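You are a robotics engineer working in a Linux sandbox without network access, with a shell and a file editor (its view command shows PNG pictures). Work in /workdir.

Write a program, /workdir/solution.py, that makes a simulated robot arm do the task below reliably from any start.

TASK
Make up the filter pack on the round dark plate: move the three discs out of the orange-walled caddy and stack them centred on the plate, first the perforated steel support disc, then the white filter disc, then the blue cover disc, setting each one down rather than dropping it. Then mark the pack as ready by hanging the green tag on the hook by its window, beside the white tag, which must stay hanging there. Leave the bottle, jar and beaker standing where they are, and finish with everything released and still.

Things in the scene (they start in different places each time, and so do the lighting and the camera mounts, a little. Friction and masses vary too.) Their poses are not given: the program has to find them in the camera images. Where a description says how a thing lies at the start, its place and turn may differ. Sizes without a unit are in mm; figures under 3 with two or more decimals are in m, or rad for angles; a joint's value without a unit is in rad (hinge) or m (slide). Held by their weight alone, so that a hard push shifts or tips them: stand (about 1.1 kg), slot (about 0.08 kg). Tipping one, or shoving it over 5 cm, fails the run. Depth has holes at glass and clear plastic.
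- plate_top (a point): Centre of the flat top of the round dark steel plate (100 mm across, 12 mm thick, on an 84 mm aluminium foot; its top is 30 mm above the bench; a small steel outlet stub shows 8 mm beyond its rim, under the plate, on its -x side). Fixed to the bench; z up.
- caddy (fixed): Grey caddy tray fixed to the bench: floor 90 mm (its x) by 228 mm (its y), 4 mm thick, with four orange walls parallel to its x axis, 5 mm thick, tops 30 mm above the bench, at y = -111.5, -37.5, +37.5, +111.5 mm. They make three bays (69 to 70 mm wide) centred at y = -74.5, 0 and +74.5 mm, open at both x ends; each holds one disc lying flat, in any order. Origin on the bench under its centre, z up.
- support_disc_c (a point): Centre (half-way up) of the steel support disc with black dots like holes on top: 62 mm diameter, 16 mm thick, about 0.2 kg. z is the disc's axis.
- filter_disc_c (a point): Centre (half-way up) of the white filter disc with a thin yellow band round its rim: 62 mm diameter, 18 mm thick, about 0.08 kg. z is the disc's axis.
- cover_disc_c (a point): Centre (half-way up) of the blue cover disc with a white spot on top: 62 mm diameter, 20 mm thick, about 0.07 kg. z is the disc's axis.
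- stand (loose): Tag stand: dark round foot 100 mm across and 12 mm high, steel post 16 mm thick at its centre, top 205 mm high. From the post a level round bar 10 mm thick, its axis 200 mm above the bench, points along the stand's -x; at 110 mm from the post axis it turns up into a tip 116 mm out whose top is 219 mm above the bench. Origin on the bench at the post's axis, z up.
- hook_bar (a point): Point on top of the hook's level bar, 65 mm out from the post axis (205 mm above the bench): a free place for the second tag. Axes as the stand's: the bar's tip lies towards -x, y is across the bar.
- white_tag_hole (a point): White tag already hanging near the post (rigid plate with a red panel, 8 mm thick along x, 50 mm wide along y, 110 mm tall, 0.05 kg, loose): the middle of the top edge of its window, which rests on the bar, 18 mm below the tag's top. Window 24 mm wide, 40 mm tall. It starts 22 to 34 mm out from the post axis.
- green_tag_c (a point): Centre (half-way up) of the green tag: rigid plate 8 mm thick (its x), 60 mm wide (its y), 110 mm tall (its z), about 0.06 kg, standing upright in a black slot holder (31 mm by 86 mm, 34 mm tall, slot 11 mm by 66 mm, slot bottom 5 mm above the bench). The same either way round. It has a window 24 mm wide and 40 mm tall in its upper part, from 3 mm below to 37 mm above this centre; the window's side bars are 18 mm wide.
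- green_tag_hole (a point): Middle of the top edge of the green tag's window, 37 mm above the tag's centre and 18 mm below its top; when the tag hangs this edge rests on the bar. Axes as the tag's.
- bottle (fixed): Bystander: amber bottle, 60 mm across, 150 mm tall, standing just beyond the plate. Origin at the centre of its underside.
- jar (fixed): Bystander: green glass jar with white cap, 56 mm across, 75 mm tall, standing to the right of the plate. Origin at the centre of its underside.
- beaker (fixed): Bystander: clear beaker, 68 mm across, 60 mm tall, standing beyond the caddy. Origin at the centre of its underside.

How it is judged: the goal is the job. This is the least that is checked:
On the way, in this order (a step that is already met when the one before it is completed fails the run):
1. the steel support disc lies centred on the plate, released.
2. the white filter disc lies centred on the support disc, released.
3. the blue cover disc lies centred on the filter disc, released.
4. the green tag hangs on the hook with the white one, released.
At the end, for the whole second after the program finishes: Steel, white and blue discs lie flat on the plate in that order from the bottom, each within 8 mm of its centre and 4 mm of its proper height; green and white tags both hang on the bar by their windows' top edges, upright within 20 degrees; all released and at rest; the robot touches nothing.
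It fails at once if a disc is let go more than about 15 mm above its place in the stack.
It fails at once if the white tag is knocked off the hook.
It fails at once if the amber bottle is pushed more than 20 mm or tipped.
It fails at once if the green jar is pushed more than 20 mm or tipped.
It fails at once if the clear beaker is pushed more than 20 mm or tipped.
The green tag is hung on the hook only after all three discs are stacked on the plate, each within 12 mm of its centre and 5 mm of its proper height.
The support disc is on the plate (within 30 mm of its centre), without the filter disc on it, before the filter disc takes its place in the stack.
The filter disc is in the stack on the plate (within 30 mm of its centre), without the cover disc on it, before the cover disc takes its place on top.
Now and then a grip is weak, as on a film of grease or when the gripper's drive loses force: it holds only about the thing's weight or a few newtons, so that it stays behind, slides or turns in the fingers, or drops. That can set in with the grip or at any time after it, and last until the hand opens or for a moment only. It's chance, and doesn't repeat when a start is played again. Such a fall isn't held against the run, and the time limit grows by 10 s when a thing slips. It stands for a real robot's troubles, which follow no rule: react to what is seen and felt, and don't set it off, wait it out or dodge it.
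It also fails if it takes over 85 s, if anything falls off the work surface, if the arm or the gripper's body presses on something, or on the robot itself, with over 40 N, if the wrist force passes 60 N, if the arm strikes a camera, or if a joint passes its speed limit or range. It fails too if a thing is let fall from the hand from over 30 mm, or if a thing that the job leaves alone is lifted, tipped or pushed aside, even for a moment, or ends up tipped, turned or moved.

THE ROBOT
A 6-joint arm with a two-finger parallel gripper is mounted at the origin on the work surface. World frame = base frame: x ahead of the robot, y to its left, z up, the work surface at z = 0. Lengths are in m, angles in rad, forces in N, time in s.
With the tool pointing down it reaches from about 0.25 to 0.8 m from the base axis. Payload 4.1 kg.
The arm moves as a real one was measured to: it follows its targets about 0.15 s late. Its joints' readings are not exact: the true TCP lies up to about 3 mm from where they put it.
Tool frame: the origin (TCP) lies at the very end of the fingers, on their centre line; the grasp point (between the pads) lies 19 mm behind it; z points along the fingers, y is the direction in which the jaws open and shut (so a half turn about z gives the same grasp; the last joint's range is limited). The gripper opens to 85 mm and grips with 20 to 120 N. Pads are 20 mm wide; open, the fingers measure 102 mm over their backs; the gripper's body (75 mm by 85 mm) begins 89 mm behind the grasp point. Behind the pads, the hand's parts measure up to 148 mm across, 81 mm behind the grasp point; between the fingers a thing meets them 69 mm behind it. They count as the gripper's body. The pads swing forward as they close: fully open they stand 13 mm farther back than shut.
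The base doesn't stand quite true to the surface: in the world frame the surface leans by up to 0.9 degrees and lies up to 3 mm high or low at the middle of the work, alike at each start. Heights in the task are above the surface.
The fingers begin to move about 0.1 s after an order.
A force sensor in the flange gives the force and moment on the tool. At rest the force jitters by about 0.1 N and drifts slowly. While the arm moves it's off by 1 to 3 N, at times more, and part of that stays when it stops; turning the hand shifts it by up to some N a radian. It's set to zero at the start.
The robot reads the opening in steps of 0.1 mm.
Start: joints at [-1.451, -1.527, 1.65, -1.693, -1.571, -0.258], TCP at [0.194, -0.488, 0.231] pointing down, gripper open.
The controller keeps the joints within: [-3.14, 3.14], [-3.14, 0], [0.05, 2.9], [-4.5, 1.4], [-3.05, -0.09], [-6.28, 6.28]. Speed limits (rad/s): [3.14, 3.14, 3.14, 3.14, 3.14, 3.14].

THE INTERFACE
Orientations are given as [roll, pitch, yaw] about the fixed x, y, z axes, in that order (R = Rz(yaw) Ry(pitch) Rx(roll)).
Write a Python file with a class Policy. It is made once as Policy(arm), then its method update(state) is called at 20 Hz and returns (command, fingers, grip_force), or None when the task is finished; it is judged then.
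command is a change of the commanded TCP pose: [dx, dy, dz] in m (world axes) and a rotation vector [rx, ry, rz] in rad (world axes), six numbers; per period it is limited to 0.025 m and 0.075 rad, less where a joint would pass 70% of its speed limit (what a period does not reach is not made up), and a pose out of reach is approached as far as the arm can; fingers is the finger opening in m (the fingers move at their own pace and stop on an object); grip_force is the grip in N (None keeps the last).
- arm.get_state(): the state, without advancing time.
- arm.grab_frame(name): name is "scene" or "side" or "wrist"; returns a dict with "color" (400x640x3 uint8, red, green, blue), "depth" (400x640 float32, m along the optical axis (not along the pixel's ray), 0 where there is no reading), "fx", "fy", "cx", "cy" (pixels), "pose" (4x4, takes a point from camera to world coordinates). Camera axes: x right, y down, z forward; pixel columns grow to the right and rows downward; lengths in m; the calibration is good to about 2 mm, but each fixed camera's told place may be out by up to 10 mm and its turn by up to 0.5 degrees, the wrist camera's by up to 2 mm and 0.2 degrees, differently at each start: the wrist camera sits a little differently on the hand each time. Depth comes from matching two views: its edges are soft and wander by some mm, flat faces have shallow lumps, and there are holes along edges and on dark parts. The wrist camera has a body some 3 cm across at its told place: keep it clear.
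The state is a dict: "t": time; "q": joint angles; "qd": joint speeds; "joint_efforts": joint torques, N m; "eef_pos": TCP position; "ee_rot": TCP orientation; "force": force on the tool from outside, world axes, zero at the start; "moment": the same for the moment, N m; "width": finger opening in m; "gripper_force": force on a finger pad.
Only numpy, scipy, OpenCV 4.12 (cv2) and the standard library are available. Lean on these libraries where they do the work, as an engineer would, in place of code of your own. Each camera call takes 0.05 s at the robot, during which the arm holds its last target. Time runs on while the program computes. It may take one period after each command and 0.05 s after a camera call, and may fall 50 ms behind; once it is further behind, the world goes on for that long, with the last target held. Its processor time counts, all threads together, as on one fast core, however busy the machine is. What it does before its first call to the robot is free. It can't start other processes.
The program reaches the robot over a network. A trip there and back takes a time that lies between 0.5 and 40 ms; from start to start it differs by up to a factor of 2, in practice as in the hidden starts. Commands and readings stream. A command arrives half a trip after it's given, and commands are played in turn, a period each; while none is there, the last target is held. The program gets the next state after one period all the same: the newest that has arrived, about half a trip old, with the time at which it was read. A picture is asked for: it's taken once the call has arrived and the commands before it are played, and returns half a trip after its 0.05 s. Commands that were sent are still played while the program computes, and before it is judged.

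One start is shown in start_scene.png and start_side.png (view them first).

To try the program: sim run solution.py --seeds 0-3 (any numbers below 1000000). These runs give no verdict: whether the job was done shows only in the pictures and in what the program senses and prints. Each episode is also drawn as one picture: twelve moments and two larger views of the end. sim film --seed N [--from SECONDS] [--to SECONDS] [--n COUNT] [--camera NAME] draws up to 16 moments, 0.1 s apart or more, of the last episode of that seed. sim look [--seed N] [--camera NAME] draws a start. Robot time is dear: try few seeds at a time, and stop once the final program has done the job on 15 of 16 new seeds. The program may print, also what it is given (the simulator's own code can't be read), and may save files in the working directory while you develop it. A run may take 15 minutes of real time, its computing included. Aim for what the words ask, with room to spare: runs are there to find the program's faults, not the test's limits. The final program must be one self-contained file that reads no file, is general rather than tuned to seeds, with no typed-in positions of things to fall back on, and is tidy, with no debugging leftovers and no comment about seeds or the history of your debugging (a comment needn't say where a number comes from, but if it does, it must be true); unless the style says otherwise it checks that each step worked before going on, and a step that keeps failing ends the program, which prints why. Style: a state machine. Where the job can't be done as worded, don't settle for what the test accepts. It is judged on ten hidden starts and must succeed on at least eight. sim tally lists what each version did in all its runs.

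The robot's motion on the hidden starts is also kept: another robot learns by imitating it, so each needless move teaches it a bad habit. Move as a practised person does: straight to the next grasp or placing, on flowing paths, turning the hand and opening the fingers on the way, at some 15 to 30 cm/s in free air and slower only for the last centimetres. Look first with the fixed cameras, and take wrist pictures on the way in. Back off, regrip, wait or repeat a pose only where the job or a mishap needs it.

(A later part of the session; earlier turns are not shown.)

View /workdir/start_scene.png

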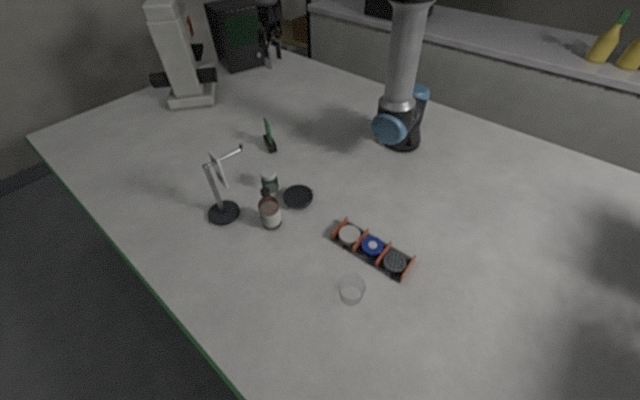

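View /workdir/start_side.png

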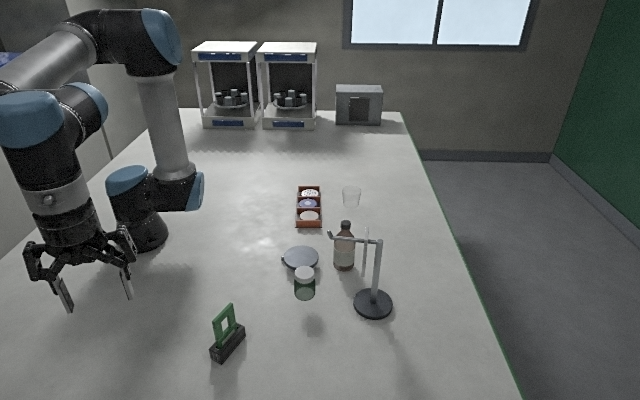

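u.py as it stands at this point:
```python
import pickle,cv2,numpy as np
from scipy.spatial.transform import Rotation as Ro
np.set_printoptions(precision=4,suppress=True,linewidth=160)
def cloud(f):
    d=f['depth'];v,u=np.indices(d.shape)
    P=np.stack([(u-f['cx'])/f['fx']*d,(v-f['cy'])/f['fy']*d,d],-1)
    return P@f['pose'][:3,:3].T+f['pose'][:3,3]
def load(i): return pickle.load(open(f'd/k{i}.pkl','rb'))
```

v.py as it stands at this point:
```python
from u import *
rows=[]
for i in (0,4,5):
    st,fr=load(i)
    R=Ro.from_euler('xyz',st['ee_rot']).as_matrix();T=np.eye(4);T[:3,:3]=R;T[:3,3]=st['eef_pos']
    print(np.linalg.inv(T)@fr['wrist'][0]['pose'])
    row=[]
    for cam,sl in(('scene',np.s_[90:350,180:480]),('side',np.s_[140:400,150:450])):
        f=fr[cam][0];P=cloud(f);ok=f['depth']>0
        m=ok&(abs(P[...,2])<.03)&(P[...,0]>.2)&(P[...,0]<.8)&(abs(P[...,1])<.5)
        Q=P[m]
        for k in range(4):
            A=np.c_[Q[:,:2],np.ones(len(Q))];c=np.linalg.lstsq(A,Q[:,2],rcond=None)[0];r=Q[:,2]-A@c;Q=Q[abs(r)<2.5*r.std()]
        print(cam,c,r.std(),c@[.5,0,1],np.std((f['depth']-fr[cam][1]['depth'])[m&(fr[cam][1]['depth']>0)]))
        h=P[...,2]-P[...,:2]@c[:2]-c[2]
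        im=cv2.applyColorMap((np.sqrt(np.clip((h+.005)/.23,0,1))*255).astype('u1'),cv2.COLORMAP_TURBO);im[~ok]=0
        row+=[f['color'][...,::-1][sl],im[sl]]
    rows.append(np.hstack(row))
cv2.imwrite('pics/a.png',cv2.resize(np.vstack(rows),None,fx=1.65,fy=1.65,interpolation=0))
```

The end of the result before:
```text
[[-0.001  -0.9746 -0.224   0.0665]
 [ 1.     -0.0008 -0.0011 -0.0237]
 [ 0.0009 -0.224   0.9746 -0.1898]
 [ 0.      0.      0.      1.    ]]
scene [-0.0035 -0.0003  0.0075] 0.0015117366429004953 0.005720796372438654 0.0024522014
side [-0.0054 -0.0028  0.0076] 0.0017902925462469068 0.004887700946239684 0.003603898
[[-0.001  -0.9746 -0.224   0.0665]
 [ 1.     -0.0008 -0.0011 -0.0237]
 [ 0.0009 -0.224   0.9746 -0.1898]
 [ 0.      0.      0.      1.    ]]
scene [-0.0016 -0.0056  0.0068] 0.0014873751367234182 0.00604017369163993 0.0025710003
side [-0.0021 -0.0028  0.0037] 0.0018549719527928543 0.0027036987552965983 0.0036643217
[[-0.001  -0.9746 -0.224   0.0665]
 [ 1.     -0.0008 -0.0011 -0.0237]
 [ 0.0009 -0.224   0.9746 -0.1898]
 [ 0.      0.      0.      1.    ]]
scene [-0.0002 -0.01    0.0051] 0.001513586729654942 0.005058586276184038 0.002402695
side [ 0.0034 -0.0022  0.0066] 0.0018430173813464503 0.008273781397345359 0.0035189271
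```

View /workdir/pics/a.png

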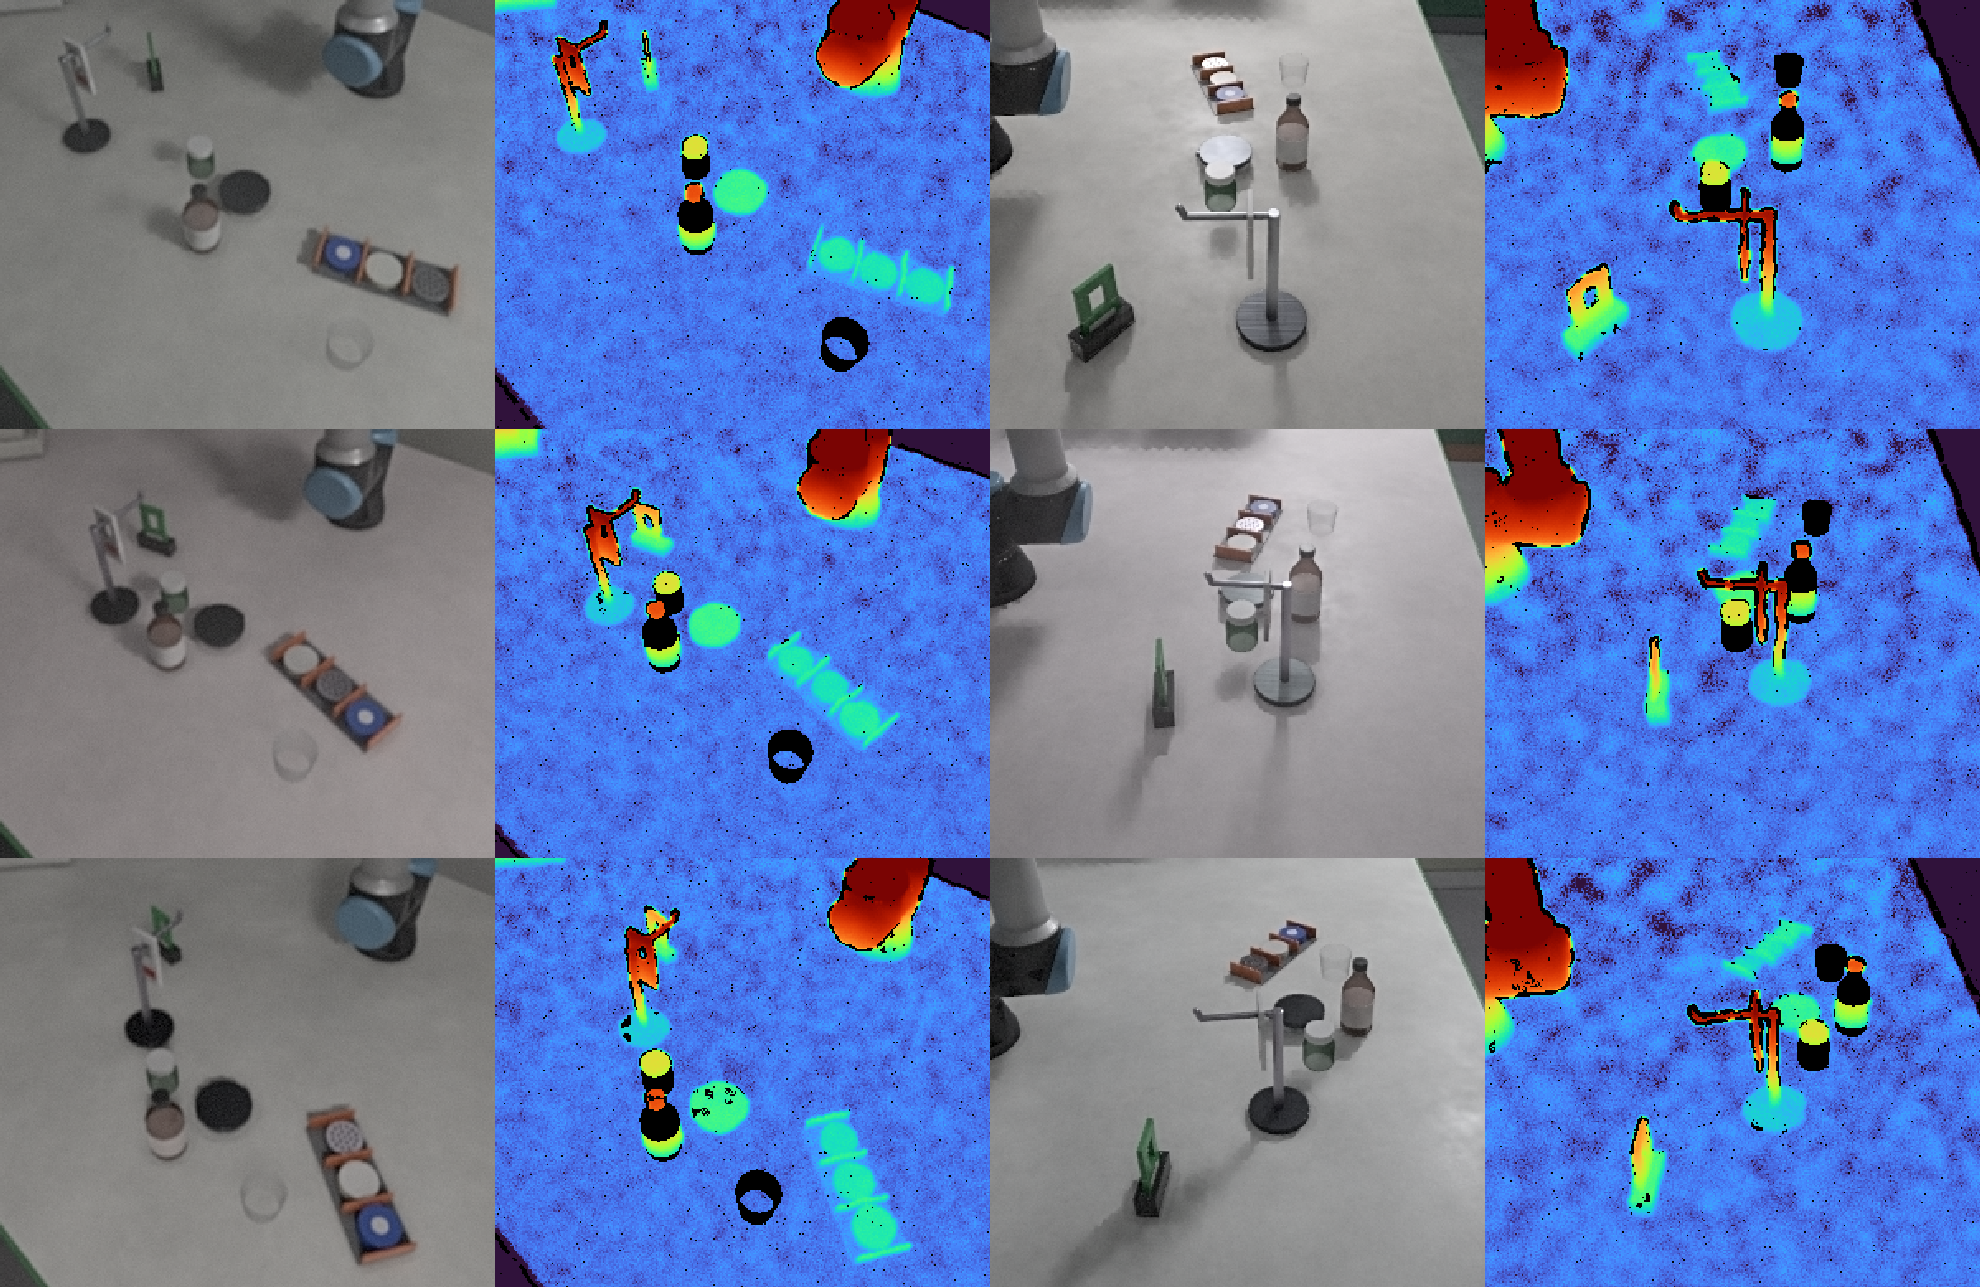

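```bash
cd /workdir; cat > p1.py <<'E'
import cv2
import numpy as np
from scipy import ndimage
from scipy.spatial.transform import Rotation

def unit(a): return np.array([np.cos(a),np.sin(a)])
class View:
    def __init__(self, frame, bench=None):
        self.pose = frame["pose"]; self.eye=self.pose[:3,3]
        self.K = np.array([[frame["fx"], 0, frame["cx"]], [0, frame["fy"], frame["cy"]], [0, 0, 1]])
        self.colour = frame["color"]
        depth = frame["depth"]
        self.valid = depth > 0
        v, u = np.indices(depth.shape, dtype=np.float32)
        M = np.c_[self.pose[:3, :3] @ np.linalg.inv(self.K), self.eye]
        self.points = cv2.transform(cv2.merge([u * depth, v * depth, depth]), M)
        pts = self.points[::6, ::6][self.valid[::6, ::6]].astype(float)
        pts = pts[(np.hypot(pts[:,0],pts[:,1])<.9)&(pts[:,0]>.1)]
        A = np.c_[pts[:, :2], np.ones(len(pts))]
        plane=np.zeros(3)
        for tol in (.025,.008,.004,.003):
            near=abs(pts[:,2]-A@plane)<tol
            plane=np.linalg.lstsq(A[near],pts[near,2],rcond=None)[0]
        self.bench=plane
        self.height=cv2.transform(self.points,np.array([[-plane[0],-plane[1],1,-plane[2]]]))
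        self.height[~self.valid]=np.nan
    def level(self, image, centre, half, h, step):
        n=int(round(2*half/step))+1
        x0,y0=np.asarray(centre[:2])-half
        a,b,c=self.bench
        G=np.array([[step,0,x0],[0,step,y0],[a*step,b*step,a*x0+b*y0+c+h]]);G[:,2]-=self.eye
        H=self.K@self.pose[:3,:3].T@G
        return cv2.warpPerspective(image,H,(n,n),flags=cv2.INTER_NEAREST|cv2.WARP_INVERSE_MAP,borderValue=np.nan)
    def circle(self,centre,half,h,r,step,tol):
        dh=self.level(self.height,centre,half,h,step)-h
        ev=(abs(dh)<tol).astype('f4')-(dh<-tol)
        k=int((r+.012)/step);d=np.hypot(*np.mgrid[-k:k+1,-k:k+1])*step
        ins=d<r;ring=~ins&(d<r+.012)
        s=cv2.filter2D(ev,-1,(ins/ins.sum()-ring/ring.sum()).astype('f4')/2,borderType=cv2.BORDER_CONSTANT)
        _,m,_,ij=cv2.minMaxLoc(s)
        return np.asarray(centre[:2])-half+np.array(ij)*step,round(m,2)
if __name__=='__main__':
    from u import *
    import time
    for i in range(8):
        st,fr=load(i);print('--',i)
        for cam in('scene','side'):
            t=time.process_time();V=View(fr[cam][0]);t1=time.process_time()
            o=[V.circle((.5,0),.5,h,r,.003,tol) for h,r,tol in((.03,.05,.006),(.012,.05,.005),(.075,.028,.007),(.15,.014,.008))]
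            print(cam,o,round(t1-t,3),round(time.process_time()-t1,3))
            c=V.colour.astype('f4');r,g,b=cv2.split(c)
            near=(np.hypot(V.points[...,0],V.points[...,1])<.85)&(V.points[...,0]>.2)
            G=V.points[near&(g>1.25*r)&(g>1.2*b)&(g>30)&(V.height>.04)&(V.height<.12)]
            O=V.points[near&(r>1.35*g)&(r>1.6*b)&(r>50)&(V.height>.012)&(V.height<.035)]
            print('     tag',len(G),np.median(G,0),'caddy',len(O),np.hstack(cv2.minAreaRect(O[:,:2].copy())))
E
python3 p1.py | sed 's/array//g'
```

```text
-- 0
scene [(([0.48 , 0.013]), 0.91), (([ 0.579, -0.35 ]), 0.78), (([ 0.48 , -0.104]), 0.66), (([0.606, 0.022]), 0.57)] 0.017 0.091
     tag 3 [ 0.3389 -0.3851  0.0503] caddy 19 [ 0.4293  0.331   0.0319  0.146  30.4337]
side [(([0.483, 0.004]), 0.76), (([ 0.582, -0.356]), 0.84), (([ 0.486, -0.11 ]), 0.65), (([0.612, 0.004]), 0.58)] 0.004 0.022
     tag 474 [ 0.3521 -0.3881  0.0852] caddy 133 [ 0.4451  0.2923  0.0729  0.2445 19.5551]
-- 1
scene [(([0.618, 0.01 ]), 0.9), (([ 0.561, -0.194]), 0.78), (([ 0.681, -0.095]), 0.63), (([0.729, 0.019]), 0.55)] 0.004 0.024
     tag 166 [ 0.5006 -0.3807  0.0731] caddy 87 [0.3767 0.3396 0.0732 0.2215 8.4178]
side [(([ 0.615, -0.002]), 0.74), (([ 0.555, -0.206]), 0.78), (([ 0.678, -0.104]), 0.61), (([0.726, 0.007]), 0.57)] 0.002 0.024
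     tag 100 [ 0.5016 -0.4056  0.0823] caddy 160 [ 0.387   0.3362  0.0721  0.2468 13.1861]
-- 2
scene [(([ 0.483, -0.02 ]), 0.89), (([ 0.675, -0.122]), 0.83), (([ 0.498, -0.134]), 0.66), (([ 0.6  , -0.014]), 0.6)] 0.003 0.024
     tag 144 [ 0.4174 -0.285   0.0743] caddy 387 [ 0.4857  0.2382  0.2332  0.0752 52.8934]
side [(([ 0.492, -0.029]), 0.74), (([ 0.684, -0.128]), 0.75), (([ 0.507, -0.143]), 0.67), (([ 0.201, -0.023]), 0.46)] 0.002 0.024
     tag 63 [ 0.434  -0.3059  0.0786] caddy 116 [ 0.4972  0.2412  0.2437  0.0725 54.633 ]
-- 3
scene [(([0.543, 0.031]), 0.83), (([ 0.729, -0.161]), 0.78), (([ 0.585, -0.077]), 0.64), (([0.654, 0.061]), 0.71)] 0.004 0.026
     tag 115 [ 0.4521 -0.371   0.082 ] caddy 220 [ 0.4077  0.2799  0.2326  0.0732 71.9142]
side [(([0.546, 0.019]), 0.74), (([ 0.729, -0.17 ]), 0.8), (([ 0.588, -0.086]), 0.7), (([ 0.195, -0.032]), 0.45)] 0.002 0.023
     tag 224 [ 0.4539 -0.3929  0.0824] caddy 122 [ 0.4145  0.2889  0.2412  0.0703 73.1276]
-- 4
scene [(([ 0.498, -0.011]), 0.9), (([ 0.582, -0.218]), 0.77), (([ 0.504, -0.128]), 0.62), (([ 0.609, -0.035]), 0.62)] 0.003 0.023
     tag 70 [ 0.3961 -0.267   0.098 ] caddy 139 [ 0.4711  0.1896  0.1623  0.068  78.1698]
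side [(([ 0.495, -0.017]), 0.32), (([ 0.579, -0.227]), 0.8), (([ 0.495, -0.134]), 0.72), (([ 0.606, -0.053]), 0.62)] 0.002 0.025
     tag 0 [nan nan nan] caddy 0 [0. 0. 0. 0. 0.]
-- 5
scene [(([0.615, 0.049]), 0.87), (([ 0.576, -0.191]), 0.77), (([ 0.645, -0.074]), 0.65), (([0.72 , 0.028]), 0.47)] 0.004 0.024
     tag 80 [ 0.4014 -0.3492  0.1065] caddy 369 [ 0.5629  0.2817  0.2356  0.0762 56.7459]
side [(([0.603, 0.04 ]), 0.61), (([ 0.567, -0.194]), 0.78), (([ 0.633, -0.077]), 0.66), (([ 0.099, -0.047]), 0.47)] 0.003 0.024
     tag 294 [ 0.3898 -0.3554  0.0874] caddy 141 [ 0.555   0.2861  0.2339  0.0725 56.4135]
-- 6
scene [(([0.57 , 0.004]), 0.85), (([ 0.612, -0.293]), 0.73), (([ 0.609, -0.119]), 0.62), (([0.681, 0.031]), 0.6)] 0.002 0.025
     tag 91 [ 0.4334 -0.1918  0.1044] caddy 10 [ 0.5022  0.4442  0.0179  0.0766 13.9264]
side [(([0.564, 0.004]), 0.79), (([ 0.606, -0.293]), 0.8), (([ 0.609, -0.122]), 0.38), (([0.675, 0.025]), 0.61)] 0.004 0.023
     tag 24 [ 0.4302 -0.2145  0.0833] caddy 104 [ 0.4974  0.3847  0.2502  0.0658 81.8209]
-- 7
scene [(([ 0.567, -0.068]), 0.87), (([ 0.636, -0.314]), 0.77), (([ 0.597, -0.188]), 0.67), (([ 0.675, -0.056]), 0.69)] 0.003 0.023
     tag 36 [ 0.4586 -0.32    0.0786] caddy 219 [ 0.3922  0.383   0.0719  0.2287 26.1143]
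side [(([ 0.564, -0.077]), 0.53), (([ 0.639, -0.317]), 0.79), (([ 0.597, -0.191]), 0.41), (([ 0.666, -0.065]), 0.53)] 0.002 0.023
     tag 283 [ 0.4506 -0.3497  0.0843] caddy 34 [ 0.372   0.3673  0.0441  0.2336 35.6199]
numpy/_core/fromnumeric.py:3860: RuntimeWarning: Mean of empty slice.
  return _methods._mean(a, axis=axis, dtype=dtype,
numpy/_core/_methods.py:136: RuntimeWarning: invalid value encountered in divide
  ret = um.true_divide(
```

```bash
cd /workdir; cat > ex.py <<'E'
import numpy as np,pickle
from scipy.spatial.transform import Rotation as Ro
def down(y): return Ro.from_euler('xyz',[np.pi,0,y])
class Policy:
    def __init__(s,arm): s.arm=arm; s.g=None; s.log=[];s.fr=[];s.w=.085
    def update(s,st):
        s.st=st
        if s.g is None: s.p=st['eef_pos'].copy(); s.R=Ro.from_euler('xyz',st['ee_rot']); s.g=s.run()
        c=next(s.g,None)
        s.log.append((st,s.p.copy(),s.w))
        if c is None: pickle.dump((s.log,s.fr),open('/workdir/d/ex.pkl','wb')); return None
        return c,s.w,40
    def shot(s,n): s.fr.append((n,s.st,s.arm.grab_frame('wrist'),s.arm.get_state()))
    def go(s,p,y=None,v=.28,shots={}):
        d=np.array(p)-s.p; r=(down(y)*s.R.inv()).as_rotvec() if y is not None else np.zeros(3)
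        n=int(max(np.linalg.norm(d)/v,np.linalg.norm(r)/1.2)*20)+1
        w=np.convolve(np.ones(n),np.hanning(10)[1:-1]);w/=w.sum()
        for i,a in enumerate(w):
            if len(w)-i in shots: s.shot(shots[len(w)-i])
            s.p=s.p+a*d;s.R=Ro.from_rotvec(a*r)*s.R
            yield np.r_[a*d,a*r]
    def wait(s,n):
        for _ in range(n): yield np.zeros(6)
    def run(s):
        y=np.radians(56.6-180); c=np.array([.559,.284])
        yield from s.go([.36,0,.26],y)
        yield from s.go([*c,.10],y,shots={12:'caddy_m'}); yield from s.wait(8); s.shot('caddy')
        yield from s.go([*c,.003]); yield from s.wait(6); s.shot('low')
        s.w=.04; yield from s.wait(20)
        yield from s.go([*c,.10]); yield from s.wait(6)
        yield from s.go([.609,.045,.10],shots={12:'plate_m'}); yield from s.wait(8); s.shot('plate')
        yield from s.go([.609,.045,.04]); yield from s.wait(4); f=s.st['force'][2]
        for i in range(40):
            if s.st['force'][2]-f>3: break
            s.p[2]-=.00075; yield np.r_[0,0,-.00075,0,0,0]
        yield from s.wait(8); s.w=.085; yield from s.wait(12)
        yield from s.go([.609,.045,.13]);s.shot('stack')
        yield from s.go([.609,.045,.27])
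        y=-.25;t=np.array([.39,-.35])
        yield from s.go([*t,.25],y)
        yield from s.go([*t,.16],y,shots={8:'tag_m'});yield from s.wait(6); s.shot('tag')
        yield from s.go([.41,-.2,.21],0,shots={8:'hook_m'});yield from s.wait(6); s.shot('hook')
E
sim run ex.py --seeds 5
cat > v.py <<'E'
from u import *
log,fr=pickle.load(open('d/ex.pkl','rb'))
A=[];B=[]
for n,s0,f,s1 in fr:
    P=cloud(f);ok=f['depth']>0;Q=P[ok&(abs(P[...,2])<.01)]
    for k in range(5):
        M=np.c_[Q[:,:2]-Q[:,:2].mean(0),np.ones(len(Q))];c=np.linalg.lstsq(M,Q[:,2],rcond=None)[0];r=Q[:,2]-M@c;Q=Q[abs(r)<2.5*r.std()]
    R=Ro.from_euler('xyz',s1['ee_rot']).as_matrix()
    print(n,c,r.std().round(4),f['depth'][ok].min(),s0['t'],s1['t'],s0['eef_pos'],f['pose'][:3,3]-R@[.0665,-.0237,-.1898],s1['eef_pos'])
    im=cv2.applyColorMap((np.sqrt(np.clip((P[...,2]+.005)/.26,0,1))*255).astype('u1'),cv2.COLORMAP_TURBO);im[~ok]=0
    A.append(f['color'][...,::-1]);B.append(im)
idx=[0,1,3,5,7,9]
cv2.imwrite('pics/a.png',np.vstack([np.hstack([X[i] for i in idx[j:j+3]]) for j in(0,3) for X in(A,B)]))
for st,p,w in log[60:260:2]: print(round(st['t'],2),st['eef_pos'],(st['eef_pos']-p)*1e3,st['force'].round(1),w,round(st['width'],4),round(st['gripper_force'],1))
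E
python3 v.py
```

View /workdir/pics/a.png

```text
seed 5: ran (19.5 s)
  peaks (forces smoothed over 0.04 s; joint_speed as a share of its limit): {'wrist_N': 35.57, 'joint_speed': 0.54}
seed 5 drawn, picture: /workdir/pics/film_9_5.png
1 run
caddy_m [ 0.0043 -0.0108  0.0034] 0.0007 0.05916745 3.3417 3.425 [0.475  0.1629 0.1684] [0.4785 0.168  0.1655] [0.4867 0.1797 0.159 ]
caddy [ 0.0053 -0.0104  0.0032] 0.0007 0.05954247 4.425 4.5083 [0.5589 0.2839 0.1   ] [0.559 0.284 0.1  ] [0.559 0.284 0.1  ]
low [ 0.0053 -0.0104  0.003 ] 0.0006 0.059408467 5.5083 5.5917 [0.5589 0.284  0.0032] [0.559  0.284  0.0031] [0.559  0.284  0.0031]
plate_m [ 0.0046 -0.0108  0.0037] 0.0007 0.0595988 8.2417 8.3167 [0.5764 0.2026 0.1   ] [0.5779 0.196  0.1   ] [0.5806 0.1829 0.1   ]
plate [ 0.0039 -0.0111  0.005 ] 0.0007 0.059780646 9.3167 9.3917 [0.609 0.045 0.1  ] [0.609 0.045 0.1  ] [0.609 0.045 0.1  ]
stack [ 0.0036 -0.0111  0.0049] 0.0007 0.059625164 12.6417 12.7167 [0.6095 0.0449 0.1195] [0.6095 0.0449 0.1221] [0.6094 0.045  0.1258]
tag_m [-0.0003 -0.0088  0.0064] 0.0008 0.059317935 15.9167 15.9917 [ 0.3902 -0.35    0.2436] [ 0.3902 -0.3501  0.2409] [ 0.3902 -0.3502  0.234 ]
tag [-0.0003 -0.0092  0.0064] 0.0007 0.059265316 16.6917 16.775 [ 0.39   -0.35    0.1602] [ 0.39   -0.35    0.1601] [ 0.39   -0.35    0.1601]
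hook_m [-0.0003 -0.0092  0.0059] 0.0007 0.05964875 17.325 17.4083 [ 0.3973 -0.2976  0.1775] [ 0.3985 -0.2933  0.1795] [ 0.4001 -0.2776  0.1842]
hook [ 0.0002 -0.0097  0.0052] 0.0008 0.059675444 18.1083 18.1917 [ 0.41   -0.2002  0.21  ] [ 0.41   -0.2002  0.2099] [ 0.41   -0.2001  0.21  ]
2.99 [0.4253 0.0918 0.2083] [-30.6231 -45.1222  25.4265] [ 2.5 -1.9  1.1] 0.085 0.085 0.0
3.09 [0.4395 0.1121 0.1969] [-30.6506 -45.1088  25.4736] [ 2.1 -0.9  0.3] 0.085 0.085 0.0
3.19 [0.4537 0.1324 0.1855] [-30.6823 -45.0718  25.489 ] [ 2.8 -1.9  1.2] 0.085 0.085 0.0
3.29 [0.4679 0.1528 0.1741] [-30.6903 -45.0334  25.5223] [ 1.9 -0.9  2.3] 0.085 0.085 0.0
3.48 [0.4918 0.1874 0.1543] [-21.0195 -30.6264  17.2007] [ 2.6  0.8 -1.2] 0.085 0.085 0.0
3.58 [0.4998 0.199  0.1479] [-27.259  -39.3485  22.2104] [ 2.2 -2.   0.6] 0.085 0.085 0.0
3.67 [0.5115 0.2154 0.139 ] [-29.5416 -43.0118  24.5528] [ 2.  -0.  -0.3] 0.085 0.085 0.0
3.77 [0.525  0.2345 0.1282] [-27.423  -40.1044  22.9395] [ 3.3 -1.  -0.2] 0.085 0.085 0.0
3.88 [0.5384 0.2537 0.1173] [-19.5788 -28.7986  16.4856] [ 3.1 -0.1 -1.1] 0.085 0.085 0.0
3.98 [0.5492 0.2696 0.1081] [ -9.782  -14.4103   8.1301] [ 3.8 -0.2 -0.3] 0.085 0.085 0.0
4.08 [0.5554 0.2789 0.1026] [-3.5544 -5.0894  2.649 ] [3.6 0.2 0.1] 0.085 0.085 0.0
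4.17 [0.5579 0.2826 0.1006] [-1.1104 -1.4402  0.6411] [ 2.5 -0.8  0.2] 0.085 0.085 0.0
4.28 [0.5587 0.2836 0.1001] [-0.3259 -0.3843  0.1223] [ 2.2 -0.6 -0.1] 0.085 0.085 0.0
4.38 [0.5589 0.2839 0.1   ] [-0.1013 -0.102   0.0055] [ 2.3 -1.1  0.1] 0.085 0.085 0.0
4.56 [0.559 0.284 0.1  ] [-0.0218 -0.0092  1.9871] [ 2.4 -0.9  0.2] 0.085 0.085 0.0
4.66 [0.559  0.284  0.0998] [ 0.03    0.0081 12.672 ] [ 2.7 -0.9  0.8] 0.085 0.085 0.0
4.76 [0.5591 0.284  0.097 ] [ 0.1361  0.0395 32.0132] [ 2.5 -0.2  1.2] 0.085 0.085 0.0
4.86 [0.5594 0.2841 0.0868] [ 0.422   0.1368 48.7803] [2.  0.2 2.1] 0.085 0.085 0.0
4.96 [0.5596 0.2842 0.0673] [ 0.5715  0.1833 51.4265] [1.9 0.3 0.7] 0.085 0.085 0.0
5.06 [0.5594 0.2841 0.043 ] [ 0.4356  0.1289 37.9954] [2.7 0.2 0.1] 0.085 0.085 0.0
5.16 [0.5591 0.284  0.0218] [ 0.0544  0.0069 18.8096] [ 3.9 -0.7 -0.1] 0.085 0.085 0.0
5.26 [0.5588 0.2839 0.0094] [-0.2159 -0.0825  6.372 ] [ 3.2 -0.6 -0.7] 0.085 0.085 0.0
5.36 [0.5588 0.2839 0.0047] [-0.1832 -0.055   1.6752] [ 2.8 -0.2 -0.2] 0.085 0.085 0.0
5.46 [0.5589 0.284  0.0034] [-0.0902 -0.0232  0.3968] [ 2.9 -0.4 -0.1] 0.085 0.085 0.0
5.64 [0.559 0.284 0.003] [-0.0211 -0.0014  0.0331] [ 2.7 -0.9  0.1] 0.04 0.085 0.0
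5.74 [0.559 0.284 0.003] [-0.015   0.0002 -0.0005] [ 2.8 -1.  -0.1] 0.04 0.0825 0.0
5.84 [0.559 0.284 0.003] [-0.0258  0.0165  0.008 ] [ 3.4 -1.8  0. ] 0.04 0.0679 0.0
5.94 [0.5596 0.2842 0.0038] [0.5568 0.1528 0.7837] [ 2.  -1.   7.3] 0.04 0.0587 43.7
6.04 [0.5595 0.2842 0.0038] [0.5374 0.1669 0.7781] [ 2.3 -1.3  8.2] 0.04 0.0587 43.8
6.14 [0.5594 0.284  0.0035] [ 0.3545 -0.0181  0.4979] [ 2.3 -1.4  4.2] 0.04 0.0587 43.2
6.24 [0.559  0.2839 0.0031] [ 0.041  -0.0615  0.0839] [ 2.3 -1.3  0.7] 0.04 0.0613 5.5
6.34 [0.559  0.2839 0.003 ] [ 0.0269 -0.0537  0.0263] [ 2.5 -1.2  0.5] 0.04 0.0616 3.8
6.44 [0.559 0.284 0.003] [ 0.0182 -0.0484  0.0313] [ 2.7 -1.2  0.5] 0.04 0.0616 3.8
6.54 [0.559  0.2839 0.003 ] [ 0.0073 -0.055   0.0042] [ 2.6 -1.1  0.4] 0.04 0.0616 3.8
6.64 [0.559 0.284 0.003] [ 0.0211 -0.04   -1.9564] [ 2.3 -1.1  0.4] 0.04 0.0616 3.8
6.74 [0.5589 0.2839 0.0032] [ -0.0822  -0.0745 -12.6869] [ 2.3 -1.2 -0.5] 0.04 0.0616 3.6
6.84 [0.5588 0.2839 0.0059] [ -0.2305  -0.1244 -32.1156] [ 2.8 -1.4 -2.2] 0.04 0.0616 3.1
6.94 [0.5587 0.2838 0.0161] [ -0.3206  -0.1517 -48.9318] [ 2.4 -0.4 -2.7] 0.04 0.061 3.3
7.04 [0.559  0.284  0.0356] [ -0.0375  -0.036  -51.5793] [ 3.3 -0.1 -1.1] 0.04 0.0419 0.0
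7.14 [0.5594 0.2841 0.0598] [  0.367    0.0958 -38.1871] [ 1.9 -0.8 -0.3] 0.04 0.04 0.0
7.24 [0.5596 0.2842 0.0811] [  0.5838   0.1675 -18.9454] [ 2.5 -0.8  1. ] 0.04 0.04 0.0
7.34 [0.5595 0.2841 0.0936] [ 0.4811  0.1446 -6.3945] [ 2.2 -0.5  1. ] 0.04 0.04 0.0
7.44 [0.5592 0.2841 0.0983] [ 0.2383  0.0737 -1.6906] [ 2.4 -0.7  0.2] 0.04 0.04 0.0
7.54 [0.5591 0.284  0.0996] [ 0.0713  0.0264 -0.4212] [ 2.5 -0.3 -0.2] 0.04 0.04 0.0
7.64 [0.559  0.284  0.0999] [-0.3781  1.9306 -0.1092] [ 2.8 -0.3 -0.6] 0.04 0.04 0.0
7.74 [0.5591 0.2837 0.1   ] [-2.5082 12.0632 -0.0348] [ 2.4  0.1 -0.7] 0.04 0.04 0.0
7.84 [0.5596 0.2811 0.1   ] [-6.4243 30.598  -0.0143] [ 2.2  0.2 -0.5] 0.04 0.04 0.0
7.94 [0.5617 0.2712 0.1   ] [-9.8174 46.9543 -0.0198] [ 3.2  1.1 -0.4] 0.04 0.04 0.0
8.04 [0.5657 0.2525 0.1   ] [-11.3097  54.8521  -0.0014] [ 3.1  1.6 -0.2] 0.04 0.04 0.0
8.14 [0.5709 0.2285 0.1   ] [-11.6649  57.3582   0.003 ] [ 3.6 -0.3 -0.5] 0.04 0.04 0.0
8.24 [0.5764 0.2026 0.1   ] [-11.7293  58.0297   0.0144] [ 2.8  0.5 -0.7] 0.04 0.04 0.0
8.42 [0.5843 0.1646 0.1   ] [-9.461  46.5585 -0.0011] [ 2.5  0.7 -0.7] 0.04 0.04 0.0
8.52 [0.5881 0.1463 0.1   ] [-11.2062  54.8098   0.0446] [ 1.8  0.9 -0.4] 0.04 0.04 0.0
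8.62 [0.5932 0.1223 0.1   ] [-11.2498  55.5064   0.0293] [ 2.5  1.8 -0. ] 0.04 0.04 0.0
8.72 [0.5986 0.0967 0.1   ] [-9.2165 45.981   0.0089] [ 4.1 -0.8  0. ] 0.04 0.04 0.0
8.82 [0.6035 0.073  0.1   ] [-5.4316 27.6323 -0.0031] [ 2.7 -0.8  0.5] 0.04 0.04 0.0
8.92 [0.6068 0.0563 0.1   ] [-2.1711 11.2729 -0.0382] [ 2.9 -1.1  0.1] 0.04 0.04 0.0
9.02 [0.6084 0.0484 0.1   ] [-0.6367  3.3611 -0.0374] [ 2.2 -0.6  0. ] 0.04 0.04 0.0
9.12 [0.6088 0.0459 0.1   ] [-0.1849  0.8591 -0.0288] [2.7 0.1 0.5] 0.04 0.04 0.0
9.22 [0.6089 0.0452 0.1   ] [-0.0718  0.2212 -0.0409] [ 2.7 -0.1  0.1] 0.04 0.04 0.0
9.32 [0.609 0.045 0.1  ] [-0.0298  0.0488  0.3029] [2.6 0.1 0.2] 0.04 0.04 0.0
9.49 [0.609 0.045 0.1  ] [-0.0103  0.0098  5.1221] [ 2.8 -0.   0.8] 0.04 0.04 0.0
9.59 [0.6091 0.045  0.0992] [ 0.0792 -0.0108 18.9076] [ 2.5 -0.4  1.3] 0.04 0.04 0.0
9.69 [0.6093 0.045  0.094 ] [ 0.2537 -0.0295 34.3088] [ 3.  -0.5  1.9] 0.04 0.04 0.0
9.79 [0.6094 0.045  0.0812] [ 0.4154 -0.0463 36.0173] [ 3.2 -1.3  1. ] 0.04 0.04 0.0
9.89 [0.6092 0.045  0.0636] [ 0.2296 -0.0403 23.321 ] [2.1 0.1 0.6] 0.04 0.04 0.0
9.99 [0.6089 0.045  0.0496] [-0.1121  0.0032  9.6007] [ 2.7 -0.8 -0.5] 0.04 0.04 0.0
10.09 [0.6088 0.045  0.0429] [-0.1557  0.0097  2.8706] [ 2.7 -0.4  0. ] 0.04 0.04 0.0
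10.19 [0.6089 0.045  0.0407] [-0.1103  0.0139  1.4478] [ 2.9 -0.5  0.1] 0.04 0.04 0.0
10.29 [0.609  0.045  0.0401] [-0.0207 -0.0139  2.3952] [ 2.5 -0.6  0.2] 0.04 0.04 0.0
10.39 [0.609  0.045  0.0393] [0.0185 0.002  3.0574] [ 2.8 -0.6  0.6] 0.04 0.04 0.0
10.49 [0.609 0.045 0.038] [0.0062 0.0003 3.2326] [2.5 0.  0.3] 0.04 0.04 0.0
10.59 [0.609  0.045  0.0365] [-0.0065 -0.0015  3.2757] [ 2.6 -0.6  0.3] 0.04 0.04 0.0
10.69 [0.609 0.045 0.035] [-0.0115 -0.0043  3.2809] [ 2.6 -0.4  0.4] 0.04 0.04 0.0
10.79 [0.609  0.045  0.0335] [-0.0162  0.0071  3.2761] [ 2.9 -0.5  0.6] 0.04 0.04 0.0
10.89 [0.609 0.045 0.032] [-0.0011  0.0086  2.5397] [ 1.7 -0.6  3.4] 0.04 0.04 2.1
10.99 [0.6094 0.0448 0.0316] [ 0.398  -0.1934  2.1169] [-8.3 -0.5 24.5] 0.04 0.04 12.0
11.09 [0.6095 0.0448 0.0315] [ 0.5114 -0.2414  2.0126] [-11.9  -0.3  29.8] 0.04 0.04 14.7
11.19 [0.6095 0.0447 0.0315] [ 0.5381 -0.2569  2.0162] [-12.5  -0.2  31.1] 0.04 0.04 15.3
11.29 [0.6095 0.0448 0.0315] [ 0.5307 -0.2376  1.9923] [-12.9  -0.2  31.6] 0.085 0.04 15.4
11.39 [0.6095 0.0448 0.0315] [ 0.5427 -0.2431  2.0031] [-12.8  -0.2  31.4] 0.085 0.04 15.5
11.49 [0.6088 0.0456 0.0307] [-0.2038  0.6029  1.1779] [1.7 0.6 1.6] 0.085 0.0496 0.4
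11.59 [0.609  0.0451 0.0297] [-0.0014  0.0521  0.1844] [ 2.8 -0.4  0.5] 0.085 0.0647 0.0
11.69 [0.609  0.045  0.0295] [-0.0112  0.0064  0.0207] [ 2.3 -0.6  1.2] 0.085 0.0796 0.0
11.79 [0.609  0.045  0.0295] [-0.0077 -0.0051 -0.0016] [ 2.3 -0.4  0.5] 0.085 0.085 0.0
11.89 [0.609  0.045  0.0295] [-0.015  -0.004  -0.3305] [ 2.5 -0.5  0.5] 0.085 0.085 0.0
11.99 [0.609  0.045  0.0295] [-0.0146  0.0032 -5.3645] [ 2.5 -0.5  0.4] 0.085 0.085 0.0
12.09 [0.6089 0.045  0.0304] [ -0.1067   0.0096 -19.787 ] [ 2.9 -0.3 -0.4] 0.085 0.085 0.0
12.19 [0.6087 0.045  0.0357] [ -0.2691   0.0193 -37.7754] [ 3.1 -0.6 -0.8] 0.085 0.085 0.0
12.29 [0.6088 0.045  0.0493] [ -0.1992   0.0054 -48.9827] [ 2.4  0.  -1.1] 0.085 0.085 0.0
12.39 [0.6091 0.045  0.0701] [  0.1221  -0.0316 -48.2761] [ 3.2 -1.3 -0.3] 0.085 0.085 0.0
12.49 [0.6094 0.0449 0.0932] [  0.4199  -0.0721 -35.0026] [ 2.4 -0.4  0.5] 0.085 0.085 0.0
12.59 [0.6095 0.0449 0.1127] [  0.5398  -0.0647 -17.2791] [ 2.7 -0.7  0.8] 0.085 0.085 0.0
12.77 [0.6093 0.045  0.1278] [ 0.2748 -0.0361 -3.9901] [ 2.4 -0.6  0.5] 0.085 0.085 0.0
12.87 [0.6091 0.045  0.1296] [  0.0611  -0.0043 -12.1923] [ 2.8 -0.4 -0.4] 0.085 0.085 0.0
12.97 [0.6089 0.045  0.1325] [ -0.1396   0.0255 -29.6138] [ 2.5 -0.9 -1.5] 0.085 0.085 0.0
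13.07 [0.6088 0.045  0.142 ] [ -0.2064   0.0137 -45.2627] [ 2.7 -0.9 -1.6] 0.085 0.085 0.0
13.17 [0.609 0.045 0.16 ] [  0.0257  -0.0173 -52.765 ] [ 2.2  0.3 -2.1] 0.085 0.085 0.0
13.27 [0.6093 0.0449 0.1831] [  0.3316  -0.0518 -54.7494] [ 1.8 -0.1 -1.7] 0.085 0.085 0.0
13.37 [0.6095 0.0449 0.208 ] [  0.4986  -0.0766 -50.2218] [ 2.6  0.  -0.5] 0.085 0.085 0.0
```

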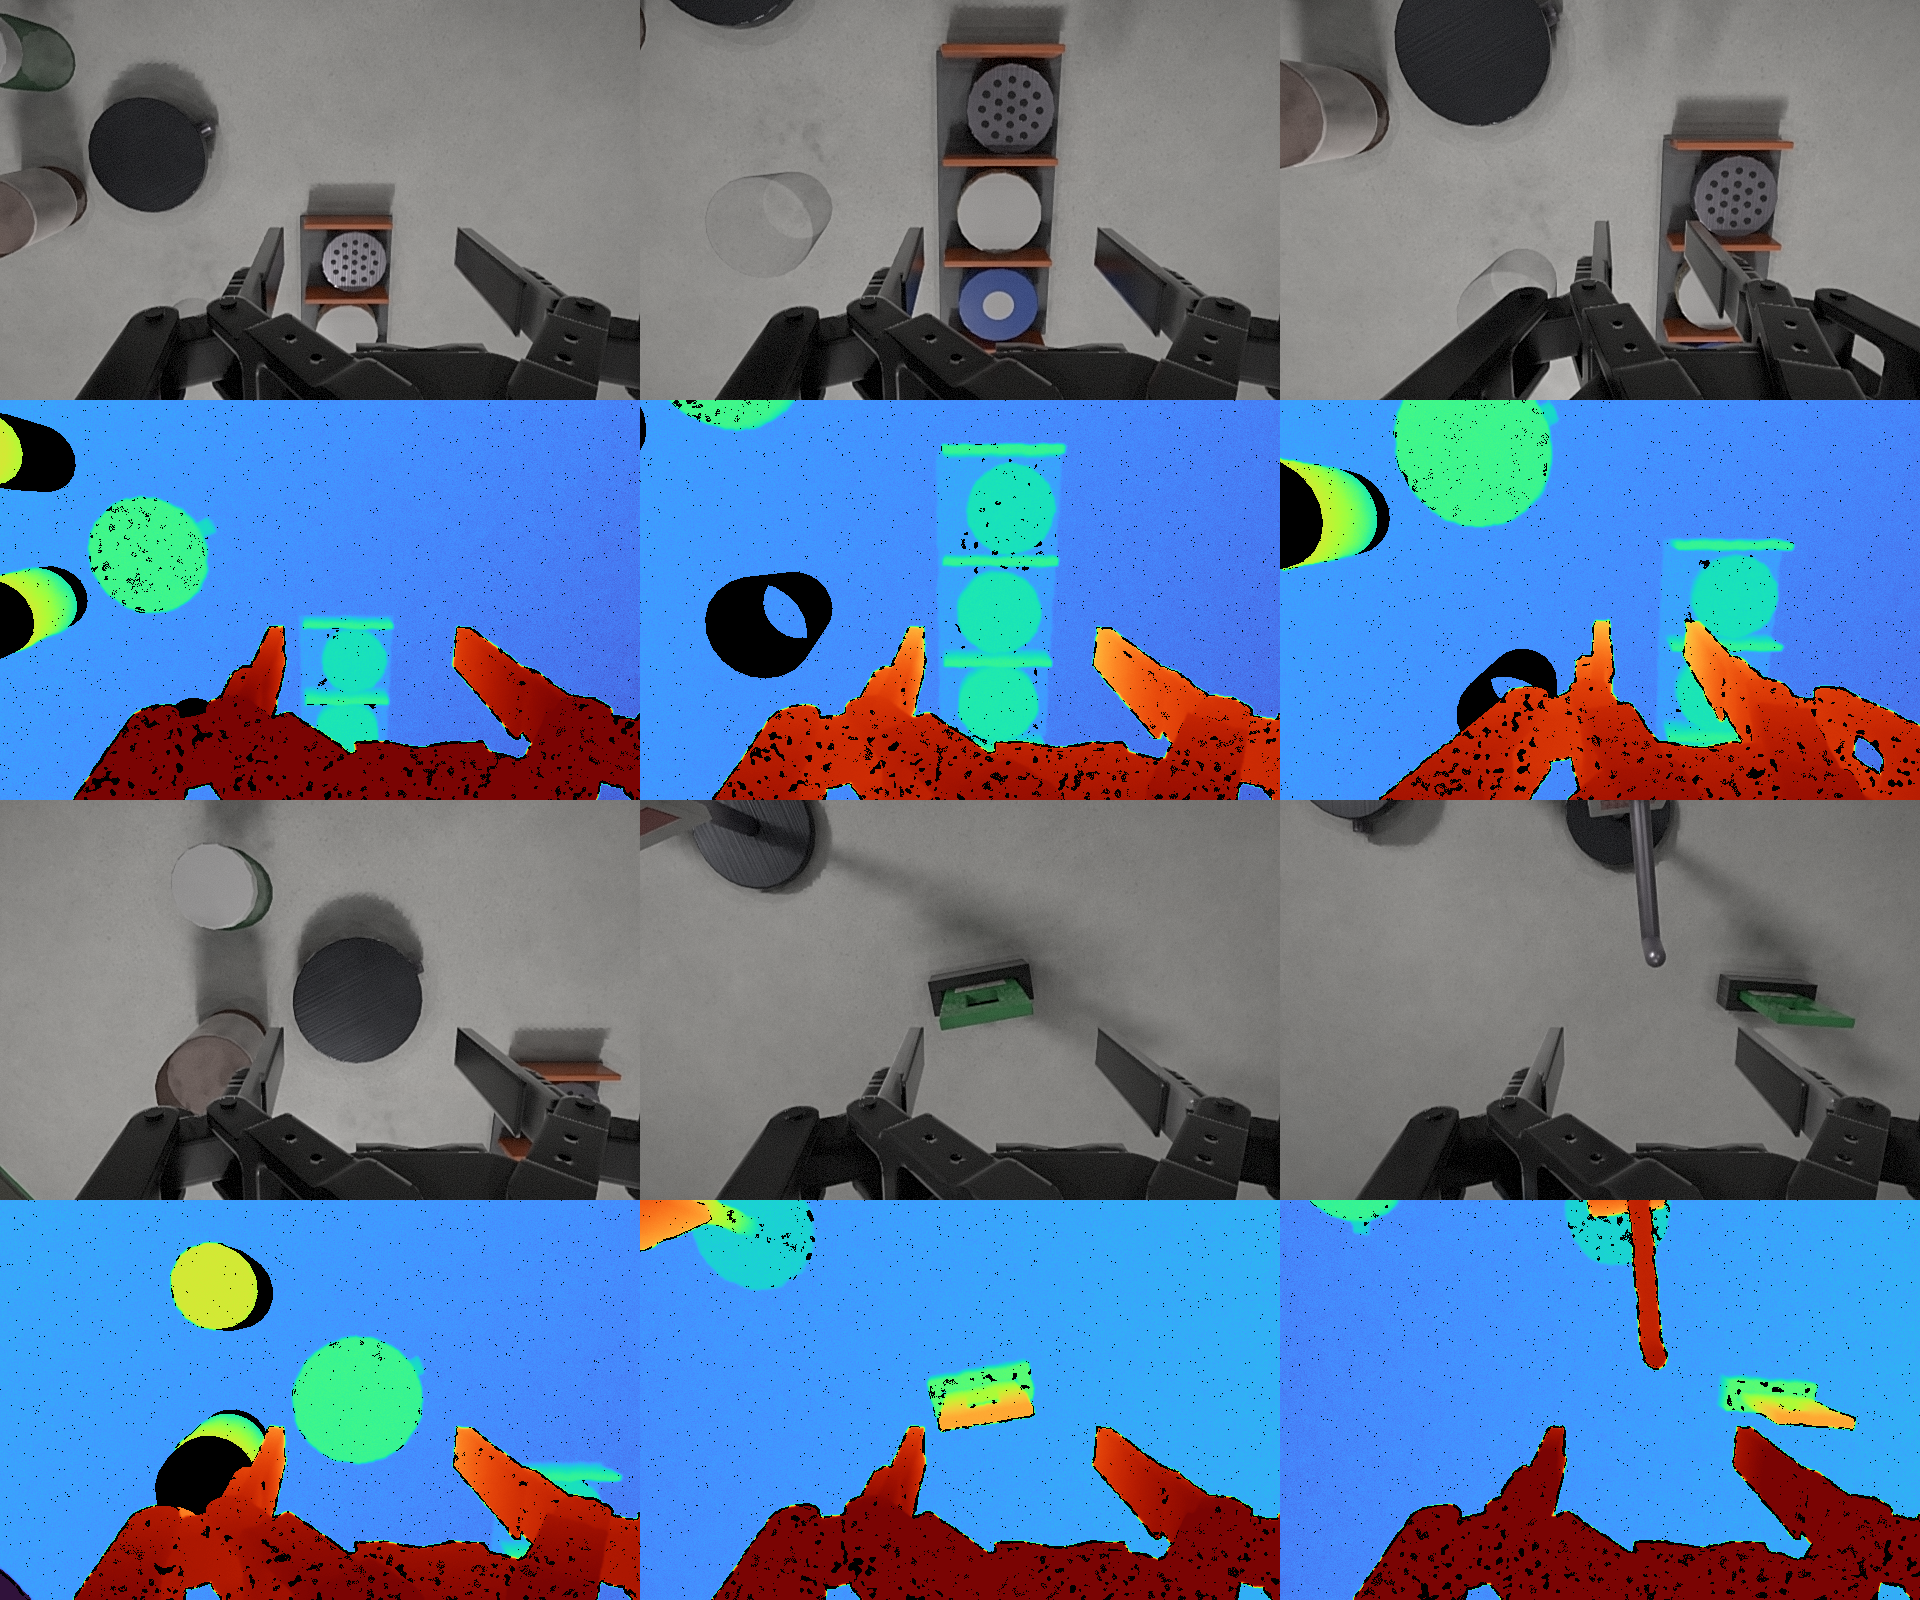

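```bash
cd /workdir; cat > v.py <<'E'
from u import *
log,fr=pickle.load(open('d/ex.pkl','rb'))
for i in (1,4):
    n,s0,f,s1=fr[i];R=Ro.from_euler('xyz',s1['ee_rot']).as_matrix()
    ok=cv2.erode(((f['depth']<.21)).astype('u1'),np.ones((5,5)))>0
    P=((cloud(f)-s1['eef_pos'])@R)[ok&(f['depth']>0)]*1e3
    print(n,s1['width'],np.percentile(P[:,2],[99.9,100]))
    for z in range(0,-140,-10):
        Q=P[(P[:,2]<z)&(P[:,2]>z-10)]
        if len(Q)>5:print(z,len(Q),np.percentile(Q[:,0],[.5,99.5]).round(),np.percentile(Q[:,1],[.5,99.5]).round())
for i in (6,7,9):
    f=fr[i][2];c=f['color'].astype(float);P=cloud(f)
    m=(np.hypot(P[...,0]-.39,P[...,1]+.35)<.05)&(P[...,2]>.05)&(P[...,2]<.125)&(f['depth']>0)
    g=(c[...,1]-np.maximum(c[...,0],c[...,2]))/(c[...,1]+10)
    print(m.sum(),np.percentile(g[m],[5,25,50,75]),np.percentile(g[~m],[50,99,99.9]))
f=fr[7][2];P=cloud(f);m=(np.hypot(P[...,0]-.39,P[...,1]+.35)<.06)&(P[...,2]>.01)&(P[...,2]<.13)&(f['depth']>0)
Q=P[m];C=f['color'][m];t=Q[Q[:,2]>.115];c=t.mean(0);ax=np.linalg.svd(t[:,:2]-c[:2],full_matrices=False)[2];L=(Q[:,:2]-c[:2])@ax.T
im=np.full((700,1200,3),255,'u1')
for l,q,k in zip(L,Q,C):
    for j in(0,1): cv2.circle(im,(int(300+600*j+l[j]*5000),int(680-q[2]*5000)),1,[int(min(255,x*2.)) for x in k[::-1]],-1)
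cv2.imwrite('pics/a.png',im)
E
python3 v.py
```

View /workdir/pics/a.png

```text
caddy 0.08501900000000001 [-17.6716  -8.9808]
-10 122 [-7. 12.] [-49.  48.]
-20 536 [-8. 12.] [-48.  46.]
-30 683 [-8. 12.] [-50.  48.]
-40 817 [-10.  12.] [-49.  48.]
-50 1061 [-8. 12.] [-54.  55.]
-60 1573 [-9. 12.] [-56.  56.]
-70 2260 [-8. 12.] [-56.  55.]
-80 877 [-19.  14.] [-74.  68.]
-90 3362 [-13.  15.] [-71.  65.]
-100 8169 [-9. 18.] [-73.  61.]
-110 9369 [-1. 19.] [-72.  40.]
-120 8902 [ 8. 21.] [-71.  33.]
-130 4655 [15. 22.] [-27.  25.]
plate 0.039955000000000004 [22.0776 29.6879]
0 54 [-5. 11.] [-25.  24.]
-10 284 [-11.  12.] [-28.  24.]
-20 403 [-9. 12.] [-27.  25.]
-30 495 [-36.  12.] [-110.   26.]
-40 980 [-34.  12.] [-107.   33.]
-50 1737 [-43.  12.] [-111.   34.]
-60 1355 [-33.  12.] [-100.   41.]
-70 786 [-24.  14.] [-86.  52.]
-80 3103 [-13.  15.] [-52.  53.]
-90 7547 [-10.  16.] [-55.  54.]
-100 6827 [-8. 19.] [-59.  55.]
-110 9784 [-2. 19.] [-62.  50.]
-120 8217 [10. 21.] [-65.  24.]
-130 4492 [16. 22.] [-21.  21.]
1521 [0.1856 0.2526 0.2935 0.3271] [-0.0076  0.      0.1277]
2971 [0.1889 0.2596 0.3    0.3271] [-0.0075  0.0071  0.1869]
2245 [0.1705 0.243  0.2989 0.3438] [-0.0076  0.      0.1739]
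```

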